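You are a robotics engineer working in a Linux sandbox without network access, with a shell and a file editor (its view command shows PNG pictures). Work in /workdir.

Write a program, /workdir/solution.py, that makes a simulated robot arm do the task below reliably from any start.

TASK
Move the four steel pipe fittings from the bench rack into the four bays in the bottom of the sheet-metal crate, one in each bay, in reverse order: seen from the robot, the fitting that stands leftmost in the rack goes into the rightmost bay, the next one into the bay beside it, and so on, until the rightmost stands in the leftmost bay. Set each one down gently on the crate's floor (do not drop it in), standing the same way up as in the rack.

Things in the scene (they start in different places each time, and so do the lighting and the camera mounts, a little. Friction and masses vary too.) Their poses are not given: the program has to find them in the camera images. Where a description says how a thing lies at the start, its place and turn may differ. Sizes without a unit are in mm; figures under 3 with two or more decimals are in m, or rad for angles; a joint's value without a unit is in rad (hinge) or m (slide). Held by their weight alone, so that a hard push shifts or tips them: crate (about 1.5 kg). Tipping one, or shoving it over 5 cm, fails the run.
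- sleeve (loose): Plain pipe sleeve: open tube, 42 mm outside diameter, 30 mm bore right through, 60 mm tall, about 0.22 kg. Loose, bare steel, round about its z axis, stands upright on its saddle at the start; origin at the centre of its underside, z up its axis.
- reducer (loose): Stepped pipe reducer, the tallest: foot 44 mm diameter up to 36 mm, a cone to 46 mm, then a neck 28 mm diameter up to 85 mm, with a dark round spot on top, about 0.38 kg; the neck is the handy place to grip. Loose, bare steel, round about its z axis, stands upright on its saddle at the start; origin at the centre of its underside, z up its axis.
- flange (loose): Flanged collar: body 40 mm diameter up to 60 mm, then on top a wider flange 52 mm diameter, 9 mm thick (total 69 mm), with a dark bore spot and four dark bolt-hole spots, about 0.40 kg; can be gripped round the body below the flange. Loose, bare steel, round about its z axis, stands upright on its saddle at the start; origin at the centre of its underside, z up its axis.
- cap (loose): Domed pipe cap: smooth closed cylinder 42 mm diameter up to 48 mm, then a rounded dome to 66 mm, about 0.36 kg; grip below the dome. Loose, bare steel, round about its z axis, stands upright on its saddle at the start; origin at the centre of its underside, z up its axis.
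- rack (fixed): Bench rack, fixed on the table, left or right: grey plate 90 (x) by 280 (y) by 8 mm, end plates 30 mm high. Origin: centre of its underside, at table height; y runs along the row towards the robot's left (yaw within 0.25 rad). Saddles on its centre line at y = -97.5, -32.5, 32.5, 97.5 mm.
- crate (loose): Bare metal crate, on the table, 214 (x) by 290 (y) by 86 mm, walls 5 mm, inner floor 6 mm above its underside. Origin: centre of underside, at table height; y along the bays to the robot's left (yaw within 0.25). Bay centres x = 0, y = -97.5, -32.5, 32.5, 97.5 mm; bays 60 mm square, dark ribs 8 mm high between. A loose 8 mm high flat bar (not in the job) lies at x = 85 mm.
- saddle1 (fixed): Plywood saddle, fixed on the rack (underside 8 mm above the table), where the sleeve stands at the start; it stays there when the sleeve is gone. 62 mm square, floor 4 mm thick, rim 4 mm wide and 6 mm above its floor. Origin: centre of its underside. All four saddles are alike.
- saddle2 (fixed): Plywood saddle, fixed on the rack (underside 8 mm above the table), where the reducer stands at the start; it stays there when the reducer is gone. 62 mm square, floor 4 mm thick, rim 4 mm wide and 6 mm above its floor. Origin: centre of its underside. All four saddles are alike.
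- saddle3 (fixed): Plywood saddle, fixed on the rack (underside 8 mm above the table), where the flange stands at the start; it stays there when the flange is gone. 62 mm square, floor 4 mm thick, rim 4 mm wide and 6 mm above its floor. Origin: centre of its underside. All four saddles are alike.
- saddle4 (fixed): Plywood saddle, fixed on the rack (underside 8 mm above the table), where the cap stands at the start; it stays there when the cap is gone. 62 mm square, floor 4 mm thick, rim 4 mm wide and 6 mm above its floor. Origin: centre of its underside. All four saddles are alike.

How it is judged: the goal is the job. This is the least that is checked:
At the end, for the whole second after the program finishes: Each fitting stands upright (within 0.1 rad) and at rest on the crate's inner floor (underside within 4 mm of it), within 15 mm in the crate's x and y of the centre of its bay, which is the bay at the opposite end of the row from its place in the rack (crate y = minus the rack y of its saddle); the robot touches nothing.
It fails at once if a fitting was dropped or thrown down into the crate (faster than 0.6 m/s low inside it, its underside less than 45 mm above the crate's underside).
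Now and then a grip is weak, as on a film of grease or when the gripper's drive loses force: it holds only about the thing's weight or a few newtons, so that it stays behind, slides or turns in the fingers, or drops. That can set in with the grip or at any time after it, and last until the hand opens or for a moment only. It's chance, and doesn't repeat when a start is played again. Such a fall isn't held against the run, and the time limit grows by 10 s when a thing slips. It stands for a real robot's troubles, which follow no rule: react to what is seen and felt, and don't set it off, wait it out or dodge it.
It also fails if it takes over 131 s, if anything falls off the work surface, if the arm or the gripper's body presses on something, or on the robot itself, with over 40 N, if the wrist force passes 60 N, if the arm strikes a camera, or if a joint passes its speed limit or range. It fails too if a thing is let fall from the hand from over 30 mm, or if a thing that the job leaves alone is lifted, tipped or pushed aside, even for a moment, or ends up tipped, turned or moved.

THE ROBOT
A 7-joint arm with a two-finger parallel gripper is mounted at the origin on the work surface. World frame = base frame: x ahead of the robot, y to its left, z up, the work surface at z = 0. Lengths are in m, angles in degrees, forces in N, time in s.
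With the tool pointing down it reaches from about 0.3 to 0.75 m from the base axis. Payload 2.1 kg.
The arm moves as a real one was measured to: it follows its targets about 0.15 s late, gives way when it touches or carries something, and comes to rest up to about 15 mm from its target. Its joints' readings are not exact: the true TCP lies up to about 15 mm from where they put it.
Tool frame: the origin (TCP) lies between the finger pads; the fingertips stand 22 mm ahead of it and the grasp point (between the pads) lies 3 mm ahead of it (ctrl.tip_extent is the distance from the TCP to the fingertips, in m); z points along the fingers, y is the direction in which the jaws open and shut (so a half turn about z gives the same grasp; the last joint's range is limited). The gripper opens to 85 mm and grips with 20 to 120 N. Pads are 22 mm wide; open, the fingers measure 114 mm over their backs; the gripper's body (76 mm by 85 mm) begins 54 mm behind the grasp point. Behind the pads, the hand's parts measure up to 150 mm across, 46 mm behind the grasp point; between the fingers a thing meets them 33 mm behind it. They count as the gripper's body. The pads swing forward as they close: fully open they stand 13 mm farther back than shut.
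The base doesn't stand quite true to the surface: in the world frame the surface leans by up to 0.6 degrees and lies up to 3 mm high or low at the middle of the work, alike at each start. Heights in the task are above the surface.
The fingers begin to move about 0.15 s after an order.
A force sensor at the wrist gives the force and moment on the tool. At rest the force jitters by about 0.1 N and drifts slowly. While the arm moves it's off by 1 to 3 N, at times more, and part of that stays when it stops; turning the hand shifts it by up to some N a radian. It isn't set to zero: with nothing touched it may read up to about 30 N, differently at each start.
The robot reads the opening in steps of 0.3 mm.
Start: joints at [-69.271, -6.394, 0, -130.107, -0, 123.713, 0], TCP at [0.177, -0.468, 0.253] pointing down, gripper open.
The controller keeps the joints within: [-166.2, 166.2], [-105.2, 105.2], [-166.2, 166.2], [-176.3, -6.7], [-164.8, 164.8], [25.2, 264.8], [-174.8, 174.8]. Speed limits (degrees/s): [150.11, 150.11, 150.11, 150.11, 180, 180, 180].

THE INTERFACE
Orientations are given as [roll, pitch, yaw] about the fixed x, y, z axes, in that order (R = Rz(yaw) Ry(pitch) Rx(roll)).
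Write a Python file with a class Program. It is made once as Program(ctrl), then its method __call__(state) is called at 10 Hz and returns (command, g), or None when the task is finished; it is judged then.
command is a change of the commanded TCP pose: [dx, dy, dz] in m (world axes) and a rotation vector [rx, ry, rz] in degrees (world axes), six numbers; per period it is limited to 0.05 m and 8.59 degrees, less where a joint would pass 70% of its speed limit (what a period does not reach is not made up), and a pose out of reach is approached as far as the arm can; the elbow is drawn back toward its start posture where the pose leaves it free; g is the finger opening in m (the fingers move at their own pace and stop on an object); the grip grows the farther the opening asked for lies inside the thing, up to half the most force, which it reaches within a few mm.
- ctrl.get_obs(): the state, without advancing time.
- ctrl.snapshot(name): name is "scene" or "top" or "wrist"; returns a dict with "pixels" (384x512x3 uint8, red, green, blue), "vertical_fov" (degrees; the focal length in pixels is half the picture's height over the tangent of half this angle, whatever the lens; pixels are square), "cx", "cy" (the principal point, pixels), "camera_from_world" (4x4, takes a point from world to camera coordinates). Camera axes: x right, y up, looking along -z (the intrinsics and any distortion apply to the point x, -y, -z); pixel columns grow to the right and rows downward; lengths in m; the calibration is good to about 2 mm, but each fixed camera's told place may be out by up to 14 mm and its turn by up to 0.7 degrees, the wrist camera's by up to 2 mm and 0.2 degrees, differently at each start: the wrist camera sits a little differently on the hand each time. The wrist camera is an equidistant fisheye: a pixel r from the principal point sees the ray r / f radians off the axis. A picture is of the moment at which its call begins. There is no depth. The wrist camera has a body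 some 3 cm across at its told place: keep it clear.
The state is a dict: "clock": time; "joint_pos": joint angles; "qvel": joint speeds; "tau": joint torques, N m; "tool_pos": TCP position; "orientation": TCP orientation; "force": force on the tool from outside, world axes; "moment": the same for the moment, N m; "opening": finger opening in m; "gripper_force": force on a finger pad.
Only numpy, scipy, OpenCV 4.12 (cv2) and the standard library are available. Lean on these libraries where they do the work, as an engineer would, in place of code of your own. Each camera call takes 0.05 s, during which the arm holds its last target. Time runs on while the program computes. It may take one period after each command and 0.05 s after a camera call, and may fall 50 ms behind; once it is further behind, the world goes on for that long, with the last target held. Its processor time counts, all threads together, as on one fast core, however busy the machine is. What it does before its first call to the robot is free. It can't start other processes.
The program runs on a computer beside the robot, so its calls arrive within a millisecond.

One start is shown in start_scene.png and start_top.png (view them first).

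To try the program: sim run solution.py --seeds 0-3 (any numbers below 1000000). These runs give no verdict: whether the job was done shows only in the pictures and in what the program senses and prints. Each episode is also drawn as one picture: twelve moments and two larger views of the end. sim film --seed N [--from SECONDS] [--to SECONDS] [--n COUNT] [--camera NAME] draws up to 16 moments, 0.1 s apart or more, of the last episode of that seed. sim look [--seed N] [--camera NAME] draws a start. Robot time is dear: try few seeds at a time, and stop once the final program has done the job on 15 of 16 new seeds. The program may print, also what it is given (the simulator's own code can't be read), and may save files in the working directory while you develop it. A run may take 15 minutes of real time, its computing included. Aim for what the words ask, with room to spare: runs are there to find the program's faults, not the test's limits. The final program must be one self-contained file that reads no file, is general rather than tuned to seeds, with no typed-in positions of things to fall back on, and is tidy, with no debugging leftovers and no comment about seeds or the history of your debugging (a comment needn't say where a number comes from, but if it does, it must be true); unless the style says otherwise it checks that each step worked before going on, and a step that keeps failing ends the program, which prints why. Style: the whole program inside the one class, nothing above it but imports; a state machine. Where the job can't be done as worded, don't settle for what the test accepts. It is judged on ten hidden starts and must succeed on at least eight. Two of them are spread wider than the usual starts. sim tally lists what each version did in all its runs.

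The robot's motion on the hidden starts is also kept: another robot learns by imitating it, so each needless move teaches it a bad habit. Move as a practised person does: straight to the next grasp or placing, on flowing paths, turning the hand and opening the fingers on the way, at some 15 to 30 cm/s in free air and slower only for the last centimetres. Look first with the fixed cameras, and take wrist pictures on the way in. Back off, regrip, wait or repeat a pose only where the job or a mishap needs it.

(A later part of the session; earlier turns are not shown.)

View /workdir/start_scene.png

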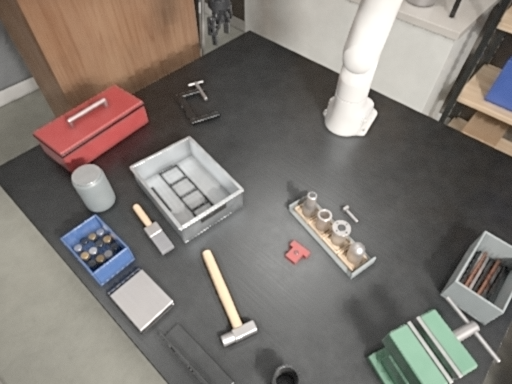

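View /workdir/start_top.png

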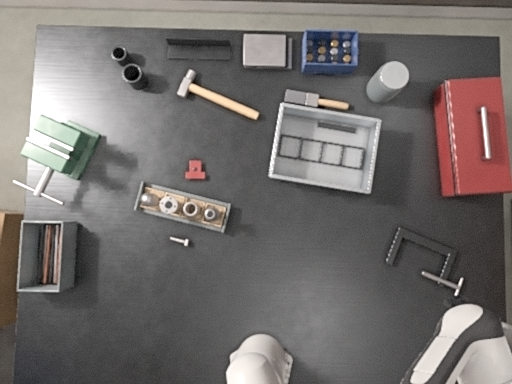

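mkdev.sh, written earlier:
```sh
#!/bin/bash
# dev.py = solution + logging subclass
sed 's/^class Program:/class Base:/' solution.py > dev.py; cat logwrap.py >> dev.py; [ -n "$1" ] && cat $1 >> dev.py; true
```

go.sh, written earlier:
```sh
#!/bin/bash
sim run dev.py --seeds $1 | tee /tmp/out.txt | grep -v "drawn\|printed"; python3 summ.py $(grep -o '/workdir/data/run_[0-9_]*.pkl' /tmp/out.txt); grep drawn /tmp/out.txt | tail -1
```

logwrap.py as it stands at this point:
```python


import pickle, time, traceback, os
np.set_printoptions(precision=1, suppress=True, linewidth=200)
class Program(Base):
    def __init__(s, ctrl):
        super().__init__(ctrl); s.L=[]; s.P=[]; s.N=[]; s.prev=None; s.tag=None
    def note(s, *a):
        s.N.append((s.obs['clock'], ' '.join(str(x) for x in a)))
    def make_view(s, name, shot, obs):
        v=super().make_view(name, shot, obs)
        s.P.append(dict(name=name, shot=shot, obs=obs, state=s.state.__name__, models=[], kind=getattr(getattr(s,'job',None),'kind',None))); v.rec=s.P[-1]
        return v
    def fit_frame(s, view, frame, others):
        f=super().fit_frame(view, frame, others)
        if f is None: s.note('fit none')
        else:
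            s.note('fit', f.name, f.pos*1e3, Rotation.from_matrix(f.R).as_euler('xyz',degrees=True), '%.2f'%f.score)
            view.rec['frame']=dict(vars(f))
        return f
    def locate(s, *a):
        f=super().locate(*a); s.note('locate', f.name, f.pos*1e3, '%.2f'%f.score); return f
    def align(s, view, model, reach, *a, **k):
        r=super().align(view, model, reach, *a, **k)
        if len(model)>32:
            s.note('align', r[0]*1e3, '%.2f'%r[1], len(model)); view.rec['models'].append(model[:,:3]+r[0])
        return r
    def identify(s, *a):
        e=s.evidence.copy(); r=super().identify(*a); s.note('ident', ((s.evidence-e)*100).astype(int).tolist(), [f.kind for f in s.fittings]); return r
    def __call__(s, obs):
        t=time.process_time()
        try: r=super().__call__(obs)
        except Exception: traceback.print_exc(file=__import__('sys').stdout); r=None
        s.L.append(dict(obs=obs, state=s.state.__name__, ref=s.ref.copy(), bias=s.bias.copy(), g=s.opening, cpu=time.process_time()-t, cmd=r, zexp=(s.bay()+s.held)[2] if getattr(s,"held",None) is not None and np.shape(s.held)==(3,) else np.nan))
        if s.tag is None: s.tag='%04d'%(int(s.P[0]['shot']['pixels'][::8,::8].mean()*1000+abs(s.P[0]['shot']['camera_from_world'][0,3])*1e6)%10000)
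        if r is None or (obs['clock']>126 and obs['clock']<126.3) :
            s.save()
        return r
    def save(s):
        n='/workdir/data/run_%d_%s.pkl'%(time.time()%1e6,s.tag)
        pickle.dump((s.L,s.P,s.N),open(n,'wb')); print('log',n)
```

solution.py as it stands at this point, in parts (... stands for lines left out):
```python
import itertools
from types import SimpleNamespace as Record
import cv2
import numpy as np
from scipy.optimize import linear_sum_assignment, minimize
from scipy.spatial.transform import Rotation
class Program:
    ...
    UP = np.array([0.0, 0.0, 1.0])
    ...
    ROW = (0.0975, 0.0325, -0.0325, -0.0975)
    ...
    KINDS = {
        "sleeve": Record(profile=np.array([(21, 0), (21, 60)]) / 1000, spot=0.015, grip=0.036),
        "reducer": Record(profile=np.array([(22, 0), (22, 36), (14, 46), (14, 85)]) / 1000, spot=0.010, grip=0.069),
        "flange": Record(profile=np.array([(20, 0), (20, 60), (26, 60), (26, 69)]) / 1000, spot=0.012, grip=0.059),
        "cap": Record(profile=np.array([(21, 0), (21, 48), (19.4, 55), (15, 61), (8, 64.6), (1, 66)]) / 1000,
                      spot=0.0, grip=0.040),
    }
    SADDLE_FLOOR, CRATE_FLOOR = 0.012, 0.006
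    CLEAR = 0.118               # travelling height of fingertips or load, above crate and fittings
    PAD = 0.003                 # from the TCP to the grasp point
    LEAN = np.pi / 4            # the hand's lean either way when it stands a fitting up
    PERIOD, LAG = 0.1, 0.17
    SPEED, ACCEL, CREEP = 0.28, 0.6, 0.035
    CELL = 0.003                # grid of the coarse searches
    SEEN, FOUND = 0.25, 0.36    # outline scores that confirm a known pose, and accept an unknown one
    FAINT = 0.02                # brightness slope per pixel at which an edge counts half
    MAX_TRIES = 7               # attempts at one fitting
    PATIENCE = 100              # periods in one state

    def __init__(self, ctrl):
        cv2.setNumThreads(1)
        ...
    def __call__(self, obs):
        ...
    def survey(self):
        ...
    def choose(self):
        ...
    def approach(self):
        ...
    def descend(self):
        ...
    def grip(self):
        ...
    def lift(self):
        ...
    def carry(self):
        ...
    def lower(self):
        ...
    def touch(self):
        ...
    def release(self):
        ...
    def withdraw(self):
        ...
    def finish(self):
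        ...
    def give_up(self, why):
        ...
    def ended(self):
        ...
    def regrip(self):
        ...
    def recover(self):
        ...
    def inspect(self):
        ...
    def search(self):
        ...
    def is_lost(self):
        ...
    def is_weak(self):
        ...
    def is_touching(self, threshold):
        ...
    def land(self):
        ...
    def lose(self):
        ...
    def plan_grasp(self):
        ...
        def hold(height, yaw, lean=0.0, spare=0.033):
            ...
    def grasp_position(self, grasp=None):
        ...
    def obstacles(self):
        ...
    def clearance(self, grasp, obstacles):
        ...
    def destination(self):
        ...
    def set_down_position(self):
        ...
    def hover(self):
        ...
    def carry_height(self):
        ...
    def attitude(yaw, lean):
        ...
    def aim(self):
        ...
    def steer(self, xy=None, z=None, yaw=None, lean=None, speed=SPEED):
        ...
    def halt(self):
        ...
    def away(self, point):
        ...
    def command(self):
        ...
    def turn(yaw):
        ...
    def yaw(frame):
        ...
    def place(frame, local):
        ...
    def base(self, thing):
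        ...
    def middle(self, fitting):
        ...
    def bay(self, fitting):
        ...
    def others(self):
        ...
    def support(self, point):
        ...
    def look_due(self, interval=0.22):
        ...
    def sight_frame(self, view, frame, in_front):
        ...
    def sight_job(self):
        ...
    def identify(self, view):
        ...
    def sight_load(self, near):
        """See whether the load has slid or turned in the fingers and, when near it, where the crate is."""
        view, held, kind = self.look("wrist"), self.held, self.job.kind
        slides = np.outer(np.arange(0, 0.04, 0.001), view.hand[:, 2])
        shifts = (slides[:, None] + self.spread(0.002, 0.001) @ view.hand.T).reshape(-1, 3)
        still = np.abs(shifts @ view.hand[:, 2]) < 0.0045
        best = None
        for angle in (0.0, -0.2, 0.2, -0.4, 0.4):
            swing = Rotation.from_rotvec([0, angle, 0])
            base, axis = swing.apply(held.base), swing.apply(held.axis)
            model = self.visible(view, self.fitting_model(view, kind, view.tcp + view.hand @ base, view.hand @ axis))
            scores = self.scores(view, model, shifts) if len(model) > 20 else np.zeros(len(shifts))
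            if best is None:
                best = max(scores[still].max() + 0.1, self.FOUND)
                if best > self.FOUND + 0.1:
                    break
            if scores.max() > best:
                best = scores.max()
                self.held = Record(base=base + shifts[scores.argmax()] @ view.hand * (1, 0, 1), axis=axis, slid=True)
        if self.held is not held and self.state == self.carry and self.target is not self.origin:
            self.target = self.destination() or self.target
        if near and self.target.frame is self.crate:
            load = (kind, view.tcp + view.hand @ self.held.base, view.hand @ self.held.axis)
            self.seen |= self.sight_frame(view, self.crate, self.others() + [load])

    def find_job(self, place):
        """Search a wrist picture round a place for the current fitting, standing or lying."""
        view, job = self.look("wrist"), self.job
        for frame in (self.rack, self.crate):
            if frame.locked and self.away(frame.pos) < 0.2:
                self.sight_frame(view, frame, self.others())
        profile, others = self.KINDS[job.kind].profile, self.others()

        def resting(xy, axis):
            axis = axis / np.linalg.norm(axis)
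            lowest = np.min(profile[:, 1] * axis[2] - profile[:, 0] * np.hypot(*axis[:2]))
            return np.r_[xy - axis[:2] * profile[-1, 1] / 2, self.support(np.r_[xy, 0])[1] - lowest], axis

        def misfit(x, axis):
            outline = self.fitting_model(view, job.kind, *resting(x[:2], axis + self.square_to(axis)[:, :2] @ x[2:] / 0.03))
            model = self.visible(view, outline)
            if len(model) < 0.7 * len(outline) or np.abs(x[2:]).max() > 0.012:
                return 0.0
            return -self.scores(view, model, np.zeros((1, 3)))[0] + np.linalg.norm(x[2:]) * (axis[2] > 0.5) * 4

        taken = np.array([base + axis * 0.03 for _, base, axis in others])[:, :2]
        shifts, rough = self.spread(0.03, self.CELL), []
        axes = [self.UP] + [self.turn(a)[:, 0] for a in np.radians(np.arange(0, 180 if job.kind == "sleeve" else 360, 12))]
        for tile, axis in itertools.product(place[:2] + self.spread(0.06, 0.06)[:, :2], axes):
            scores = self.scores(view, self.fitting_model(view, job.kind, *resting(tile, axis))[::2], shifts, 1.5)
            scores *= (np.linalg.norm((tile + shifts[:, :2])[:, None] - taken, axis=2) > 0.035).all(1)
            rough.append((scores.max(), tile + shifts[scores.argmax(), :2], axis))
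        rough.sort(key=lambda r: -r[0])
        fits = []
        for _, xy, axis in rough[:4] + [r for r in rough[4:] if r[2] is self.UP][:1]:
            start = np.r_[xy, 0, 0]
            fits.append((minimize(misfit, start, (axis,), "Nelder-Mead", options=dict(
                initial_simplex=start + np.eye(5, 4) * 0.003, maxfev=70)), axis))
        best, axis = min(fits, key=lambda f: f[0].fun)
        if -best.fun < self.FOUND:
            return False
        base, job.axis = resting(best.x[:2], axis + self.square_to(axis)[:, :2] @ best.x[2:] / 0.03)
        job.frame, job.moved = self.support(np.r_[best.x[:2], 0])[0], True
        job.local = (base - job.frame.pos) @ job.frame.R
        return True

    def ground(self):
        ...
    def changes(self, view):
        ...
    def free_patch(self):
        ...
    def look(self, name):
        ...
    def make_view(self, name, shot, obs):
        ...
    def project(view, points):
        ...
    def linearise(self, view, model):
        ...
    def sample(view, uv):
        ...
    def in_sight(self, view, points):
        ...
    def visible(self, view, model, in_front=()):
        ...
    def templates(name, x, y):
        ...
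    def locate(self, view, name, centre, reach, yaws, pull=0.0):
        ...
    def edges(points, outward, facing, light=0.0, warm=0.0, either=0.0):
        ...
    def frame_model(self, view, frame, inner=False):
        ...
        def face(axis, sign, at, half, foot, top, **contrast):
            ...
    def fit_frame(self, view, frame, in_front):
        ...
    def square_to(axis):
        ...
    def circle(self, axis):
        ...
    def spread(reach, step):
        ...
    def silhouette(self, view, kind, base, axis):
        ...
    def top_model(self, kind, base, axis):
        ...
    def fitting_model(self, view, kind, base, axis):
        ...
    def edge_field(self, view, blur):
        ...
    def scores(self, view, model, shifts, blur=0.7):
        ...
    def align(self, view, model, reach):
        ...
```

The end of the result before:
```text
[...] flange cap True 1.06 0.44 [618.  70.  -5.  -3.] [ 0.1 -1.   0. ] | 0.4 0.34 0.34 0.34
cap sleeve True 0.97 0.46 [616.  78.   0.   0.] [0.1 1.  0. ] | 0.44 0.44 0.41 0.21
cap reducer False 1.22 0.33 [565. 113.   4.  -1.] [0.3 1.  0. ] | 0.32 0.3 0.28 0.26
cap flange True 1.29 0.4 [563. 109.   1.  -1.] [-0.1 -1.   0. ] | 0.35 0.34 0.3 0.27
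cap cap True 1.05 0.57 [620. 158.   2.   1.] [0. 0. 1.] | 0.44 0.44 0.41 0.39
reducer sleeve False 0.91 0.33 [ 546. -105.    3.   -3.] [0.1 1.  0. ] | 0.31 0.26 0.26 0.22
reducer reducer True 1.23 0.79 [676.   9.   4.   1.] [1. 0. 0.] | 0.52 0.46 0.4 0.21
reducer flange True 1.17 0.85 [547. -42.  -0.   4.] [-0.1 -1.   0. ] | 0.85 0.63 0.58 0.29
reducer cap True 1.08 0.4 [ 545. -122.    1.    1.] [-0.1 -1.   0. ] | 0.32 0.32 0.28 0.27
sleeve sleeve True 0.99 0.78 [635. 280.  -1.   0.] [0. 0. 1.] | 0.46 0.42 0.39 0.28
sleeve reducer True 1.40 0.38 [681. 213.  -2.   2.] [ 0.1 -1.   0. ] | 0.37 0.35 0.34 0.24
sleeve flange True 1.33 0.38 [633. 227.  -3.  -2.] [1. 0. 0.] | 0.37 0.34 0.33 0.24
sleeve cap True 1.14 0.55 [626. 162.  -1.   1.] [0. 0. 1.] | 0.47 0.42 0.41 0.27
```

```bash
cd /workdir; python3 - <<'E'
s=open('solution.py').read()
s=s.replace("SEEN, FOUND = 0.25, 0.36    # outline scores that confirm a known pose, and accept an unknown one","SEEN, LIKELY, SURE = 0.25, 0.38, 0.5    # outline scores needed where a fitting should, may or needn't be")
s=s.replace("if -best.fun < self.FOUND:","if -best.fun < (self.LIKELY if self.searched else self.SURE):")
s=s.replace("""                best = max(scores[still].max() + 0.1, self.FOUND)
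                if best > self.FOUND + 0.1:
                    break
""","""                if scores[still].max() > self.SURE:
                    break
                best = max(scores[still].max() + 0.15, self.LIKELY)
""")
open('solution.py','w').write(s)
E
cat > logwrap.py <<'E'


import pickle, time, traceback, os, sys
np.set_printoptions(precision=1, suppress=True, linewidth=200)
class Program(Base):
    def __init__(s, ctrl):
        super().__init__(ctrl); s.L=[]; s.P=[]; s.N=[]; s.tag=None; s.inload=None
    def note(s, *a):
        s.N.append((s.obs['clock'], ' '.join(str(x) for x in a)))
    def make_view(s, name, shot, obs):
        v=super().make_view(name, shot, obs)
        s.P.append(dict(name=name, shot=shot, obs=obs, state=s.state.__name__, models=[], kind=getattr(s.job,'kind',None))); v.rec=s.P[-1]; s.V=v
        return v
    def fit_frame(s, view, frame, others):
        f=super().fit_frame(view, frame, others)
        if f is None: s.note('fit none')
        else:
            s.note('fit', f.name, f.pos*1e3, Rotation.from_matrix(f.R).as_euler('xyz',degrees=True), '%.2f'%f.score)
            view.rec['frame']=dict(vars(f))
        return f
    def locate(s, *a, **k):
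        f=super().locate(*a, **k); s.note('locate', f.name, f.pos*1e3, '%.2f'%f.score); return f
    def align(s, view, model, reach):
        r=super().align(view, model, reach)
        if not getattr(s,'inid',0):
            s.note('align', s.job.kind, s.job.frame.name, s.state.__name__, r[0]*1e3, '%.2f'%r[1], len(model)); view.rec['models'].append(model[:,:3]+r[0])
        return r
    def scores(s, view, model, shifts, *a):
        r=super().scores(view, model, shifts, *a)
        if s.inload is not None: s.inload.append('%.2f/%.2f@%s'%(r[:125].max(), r.max(), shifts[r.argmax()]@view.hand*1e3))
        return r
    def sight_load(s, near):
        s.inload=[]; h=s.held; super().sight_load(near); s.note('load', s.job.kind, 'SLID' if s.held is not h else '', *s.inload); s.inload=None
        v=s.V; v.rec['models'].append(s.fitting_model(v,s.job.kind,v.tcp+v.hand@s.held.base,v.hand@s.held.axis)[:,:3])
    def find_job(s, place):
        r=super().find_job(place); j=s.job; s.note('FIND', r, place*1e3, j.frame.name, s.base(j)*1e3, j.axis*100)
        if r: s.V.rec['models'].append(s.fitting_model(s.V,j.kind,s.base(j),j.axis)[:,:3])
        return r
    def changes(s, v):
        r=super().changes(v); s.note('CHANGES', np.array(r)*1e3); return r
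    def identify(s, *a):
        e=s.evidence.copy(); s.inid=1; r=super().identify(*a); s.inid=0; s.note('ident', ((s.evidence-e)*100).astype(int).tolist(), [f.kind for f in s.fittings]); return r
    def __call__(s, obs):
        t=time.process_time(); was=getattr(s.job,'done',0); j=s.job
        try: r=super().__call__(obs)
        except Exception: traceback.print_exc(file=sys.stdout); r=None
        if j is not None and j.done and not was: s.note('DONE', j.kind, (j.local-s.bay(j))*1e3)
        s.L.append(dict(obs=obs, state=s.state.__name__, ref=s.ref.copy(), bias=s.bias.copy(), g=s.opening, cpu=time.process_time()-t, cmd=r,
            zexp=s.set_down_position()[2] if getattr(s,'target',None) else np.nan, grasp=dict(vars(s.grasp)) if getattr(s,'grasp',None) else None))
        if s.tag is None: s.tag='%04d'%(int(s.P[0]['shot']['pixels'][::8,::8].mean()*1000+abs(s.P[0]['shot']['camera_from_world'][0,3])*1e6)%10000)
        if r is None or 129<obs['clock']<129.15: s.save()
        return r
    def save(s):
        n='/workdir/data/run_%d_%s.pkl'%(time.time()%1e6,s.tag)
        pickle.dump((s.L,s.P,s.N),open(n,'wb')); print('log',n)
E
cat > summ.py <<'E'
import pickle,sys,numpy as np,itertools
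np.set_printoptions(precision=1,suppress=True,linewidth=220,floatmode='fixed')
for f in sys.argv[1:]:
    L,P,N=pickle.load(open(f,'rb'));print(f,'%.1f s'%L[-1]['obs']['clock'])
    seq=[(k,list(g)[0]['obs']['clock']) for k,g in itertools.groupby(L,lambda l:l['state'])]
    if len(seq)!=38:print('  ',' '.join('%s@%.1f'%(k[:5],t) for k,t in seq))
    weak=[];ge=[];re=[]
    for i in range(2,len(L)):
        a,b=L[i-1],L[i];o=b['obs']
        if a['state']=='grip' and b['state']=='lift':ge.append((a['obs']['tool_pos']-a['ref'][:3])*1e3)
        if a['state']!=b['state']=='release':re.append(np.r_[(o['tool_pos']-a['ref'][:3])[:2],o['tool_pos'][2]-b['zexp']]*1e3)
        if a['state'] in('lift','carry','lower','touch') and b['state']!='release' and o['gripper_force']<45:weak.append((round(o['clock'],1),a['state'],int(o['gripper_force']),round(o['opening']*1e3)))
    print('   grip',*ge,' set',*re)
    print('  ',*[n for t,n in N if n[:4]=='DONE'])
    for t,n in N:
        if n[:4] in('FIND','CHAN','DROP') or 'SLID' in n:print('   %.1f'%t,n[:230])
    al=[(float(n.split(']')[1].split()[0]),n.split()[1],n.split()[2]) for t,n in N if n[:5]=='align']
    print('   min align',sorted(al)[:3],'min fit',sorted(float(n.split()[-1]) for t,n in N if n[:3]=='fit' and n!='fit none')[:3],'max cpu %.0f'%(1e3*max(l['cpu'] for l in L[1:])))
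    if weak:print('   WEAK',weak[:14])
E
./mkdev.sh; ./go.sh 5-8
```

```text
seed 5: ran (96.92 s, 3.47 s of it while the program computed)
  peaks (forces smoothed over 0.04 s; joint_speed as a share of its limit): {'wrist_N': 8.08, 'joint_speed': 0.32}
    Stopped: the sleeve is still not in its bay after 7 tries.
    log /workdir/data/run_217986_8505.pkl
seed 6: ran (35.93 s, 0.12 s of it while the program computed)
  peaks (forces smoothed over 0.04 s; joint_speed as a share of its limit): {'wrist_N': 8.93, 'joint_speed': 0.26}
    The flange slipped from the fingers.
    All four fittings stand in their bays.
    log /workdir/data/run_217853_5621.pkl
seed 7: ran (37.06 s, 0.11 s of it while the program computed)
  peaks (forces smoothed over 0.04 s; joint_speed as a share of its limit): {'wrist_N': 9.03, 'joint_speed': 0.44}
    All four fittings stand in their bays.
    log /workdir/data/run_217829_1351.pkl
seed 8: ran (35.23 s, 0.12 s of it while the program computed)
  peaks (forces smoothed over 0.04 s; joint_speed as a share of its limit): {'wrist_N': 9.41, 'joint_speed': 0.23}
    All four fittings stand in their bays.
    log /workdir/data/run_217918_0016.pkl
4 run
/workdir/data/run_217986_8505.pkl 95.4 s
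   appro@0.0 desce@3.4 grip@4.7 lift@5.1 carry@5.6 lower@6.0 touch@6.9 relea@7.7 regri@8.0 desce@8.2 grip@8.8 lift@9.2 carry@9.7 lower@12.2 touch@13.2 relea@13.8 withd@14.1 appro@14.6 desce@16.7 grip@17.8 lift@18.2 carry@18.7 lower@20.7 touch@21.6 relea@22.2 withd@22.5 appro@22.9 inspe@26.5 appro@27.2 desce@27.9 grip@29.2 recov@30.2 inspe@30.8 searc@31.5 inspe@35.2 appro@38.6 desce@39.3 grip@40.6 recov@41.6 inspe@42.2 searc@42.9 inspe@46.8 appro@50.3 desce@50.8 grip@52.1 recov@53.1 inspe@53.7 searc@54.4 inspe@58.1 appro@61.6 desce@62.1 grip@63.4 recov@64.3 inspe@65.0 searc@65.7 inspe@69.2 appro@72.6 desce@73.3 grip@74.6 recov@75.6 inspe@76.2 searc@76.9 inspe@80.8 appro@84.2 desce@84.8 grip@86.0 recov@87.0 inspe@87.6 searc@88.3 inspe@91.9 ended@95.4
   grip [ 2.6  0.2 -2.4] [-0.9 -1.9 -0.0] [ 1.4 -1.1  0.7]  set [-4.5 -2.8 -9.0] [-1.8  1.1  1.8] [-1.0 -0.4  3.0]
   DONE cap [-1.2 -5.4 -0.1] DONE reducer [-1.4 -4.7 -0.1]
   5.6 load cap SLID 0.19/0.44@[-2. -2. 15.] 0.20/0.64@[-2. -1. 16.] 0.31/0.49@[-2. -2. 15.] 0.37/0.60@[-2. -1. 15.] 0.38/0.62@[-2. -2. 13.]
   27.2 FIND True [558.8 125.   45.9] rack [561.8 150.8  37. ] [11.5 99.3  1.4]
   31.5 FIND False [564.1 184.1  37.2] rack [562.2 152.3  38.2] [11.5 99.3  1.4]
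   35.2 CHANGES [[ 520.  204.   20.]
 [ 400. -360.   20.]
 [ 508.  120.   20.]]
   38.6 FIND True [520. 204.  20.] rack [543.3 234.1  38.6] [11.1 99.1  7.5]
   42.9 FIND False [547.6 264.7  39. ] rack [545.7 233.4  39.4] [11.1 99.1  7.5]
   46.8 CHANGES [[ 524.  208.   20.]
 [ 400. -360.   20.]
 [ 508.  120.   20.]]
   50.3 FIND True [524. 208.  20.] rack [548.3 161.2  54.1] [ 10.8  96.  -25.7]
   54.4 FIND False [552.5 189.   43.8] rack [550.4 158.7  53.2] [ 10.8  96.  -25.7]
   58.1 CHANGES [[ 520.  204.   20.]
 [ 400. -360.   20.]
 [ 508.  120.   20.]]
   61.6 FIND True [520. 204.  20.] rack [547.2 158.6  49. ] [ 11.1  97.8 -17.6]
   65.7 FIND False [552.4 188.7  41.8] rack [550.3 157.9  48.7] [ 11.1  97.8 -17.6]
   69.2 CHANGES [[ 520.  204.   20.]
 [ 400. -360.   20.]
 [ 508.  120.   20.]]
   72.6 FIND True [520. 204.  20.] rack [543.4 234.1  38.7] [10.9 99.3  3.9]
   76.9 FIND False [549.  268.1  37.8] rack [547.3 236.7  39.4] [10.9 99.3  3.9]
   80.8 CHANGES [[ 524.  208.   20.]
 [ 400. -360.   20.]
 [ 508.  120.   20.]]
   84.2 FIND True [524. 208.  20.] rack [548.3 160.6  53.3] [ 10.8  96.4 -24.2]
   88.3 FIND False [552.6 189.3  43.6] rack [550.5 158.8  52.4] [ 10.8  96.4 -24.2]
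   91.9 CHANGES [[ 520.  204.   20.]
 [ 400. -360.   20.]
 [ 508.  120.   20.]]
   95.4 FIND True [520. 204.  20.] rack [543.2 234.2  38.7] [11.2 99.1  7.1]
   min align [(0.16, 'sleeve', 'rack'), (0.16, 'sleeve', 'rack'), (0.17, 'sleeve', 'rack')] min fit [0.41, 0.47, 0.48] max cpu 1492
/workdir/data/run_217853_5621.pkl 34.6 s
   appro@0.0 desce@2.3 grip@3.4 lift@3.9 lower@4.4 recov@4.5 appro@4.6 desce@4.7 grip@5.9 lift@6.4 carry@6.9 lower@7.8 touch@8.7 relea@9.2 withd@9.5 appro@9.9 desce@11.1 grip@12.3 lift@12.7 carry@13.2 lower@14.6 touch@15.6 relea@16.2 withd@16.5 appro@17.0 desce@18.8 grip@19.9 lift@20.3 carry@20.8 lower@22.8 touch@23.8 relea@24.3 withd@24.6 appro@25.0 desce@27.1 grip@28.4 lift@28.8 carry@29.3 lower@31.7 touch@32.7 relea@33.3 withd@33.6 finis@34.2 ended@34.6
   grip [ 1.4 -3.3 -0.7] [ 0.4 -0.7  1.6] [ 1.3 -0.8  1.8] [1.6 0.1 1.6] [0.8 0.2 1.5]  set [-2.8  0.1  4.7] [-2.7 -0.5  3.4] [-3.3 -1.7  2.5] [-2.6 -2.2  1.8]
   DONE flange [-2.9 -0.9 -0. ] DONE cap [-1.9 -1.5 -0. ] DONE reducer [-2.  -5.2 -0.1] DONE sleeve [-1.1 -2.4 -0. ]
   min align [(0.06, 'sleeve', 'rack'), (0.35, 'cap', 'rack'), (0.42, 'cap', 'rack')] min fit [0.42, 0.42, 0.42] max cpu 168
   WEAK [(4.1, 'lift', 37, 51), (4.2, 'lift', 33, 51), (4.3, 'lift', 29, 51), (4.4, 'lift', 0, 49), (4.5, 'lower', 0, 37)]
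/workdir/data/run_217829_1351.pkl 35.8 s
   grip [ 2.4  1.5 -2.0] [ 0.9 -0.5  0.7] [1.5 0.1 1.3] [-0.3 -0.4  1.6]  set [-3.4  1.0  4.7] [-2.5  0.9  2.7] [-2.8  0.4  1.7] [-2.9 -0.8  1.5]
   DONE flange [-3.5 -0.4 -0. ] DONE sleeve [-2.9 -0.8 -0. ] DONE cap [-4.8  3.6  0. ] DONE reducer [-2.6 -1.2 -0. ]
   min align [(0.38, 'cap', 'crate'), (0.39, 'cap', 'rack'), (0.43, 'flange', 'rack')] min fit [0.44, 0.47, 0.49] max cpu 177
/workdir/data/run_217918_0016.pkl 33.9 s
   appro@0.0 desce@2.4 grip@3.7 lift@4.1 carry@4.6 lower@5.4 touch@6.4 relea@7.0 withd@7.3 appro@7.8 desce@8.8 grip@9.9 lift@10.4 lower@10.6 touch@10.7 relea@11.5 regri@11.8 desce@12.0 grip@12.6 lift@13.1 carry@13.6 lower@14.8 touch@15.8 relea@16.5 withd@16.8 appro@17.3 desce@18.8 grip@19.9 lift@20.3 carry@20.8 lower@22.6 touch@23.6 relea@24.1 withd@24.4 appro@24.8 desce@26.7 grip@28.0 lift@28.4 carry@28.9 lower@31.1 touch@32.1 relea@32.7 withd@33.0 finis@33.5 ended@33.9
   grip [ 1.7 -2.8 -0.4] [ 1.0 -0.5  1.6] [ 3.2 -1.2 -0.2] [1.0 0.3 1.8] [0.8 0.1 1.4]  set [-3.3 -0.1  2.2] [-0.0 -0.6 -9.2] [-2.9 -0.0  1.1] [-2.1 -0.7  2.4] [-1.8 -1.1  4.0]
   DONE cap [-3.  -0.8 -0. ] DONE flange [-3.6 -1.8 -0. ] DONE reducer [-2.9 -2.5 -0. ] DONE sleeve [-1.6 -0.8 -0. ]
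   min align [(0.41, 'cap', 'rack'), (0.49, 'reducer', 'rack'), (0.51, 'cap', 'crate')] min fit [0.43, 0.45, 0.47] max cpu 133
   WEAK [(10.6, 'lift', 18, 51), (10.7, 'lower', 16, 51), (10.8, 'touch', 15, 51), (10.9, 'touch', 15, 51), (11.0, 'touch', 15, 51), (11.1, 'touch', 15, 51), (11.2, 'touch', 15, 51), (11.3, 'touch', 16, 51), (11.4, 'touch', 16, 51), (29.2, 'carry', 26, 42)]
seed 8 drawn, picture: /workdir/pics/film_31_8.png
```

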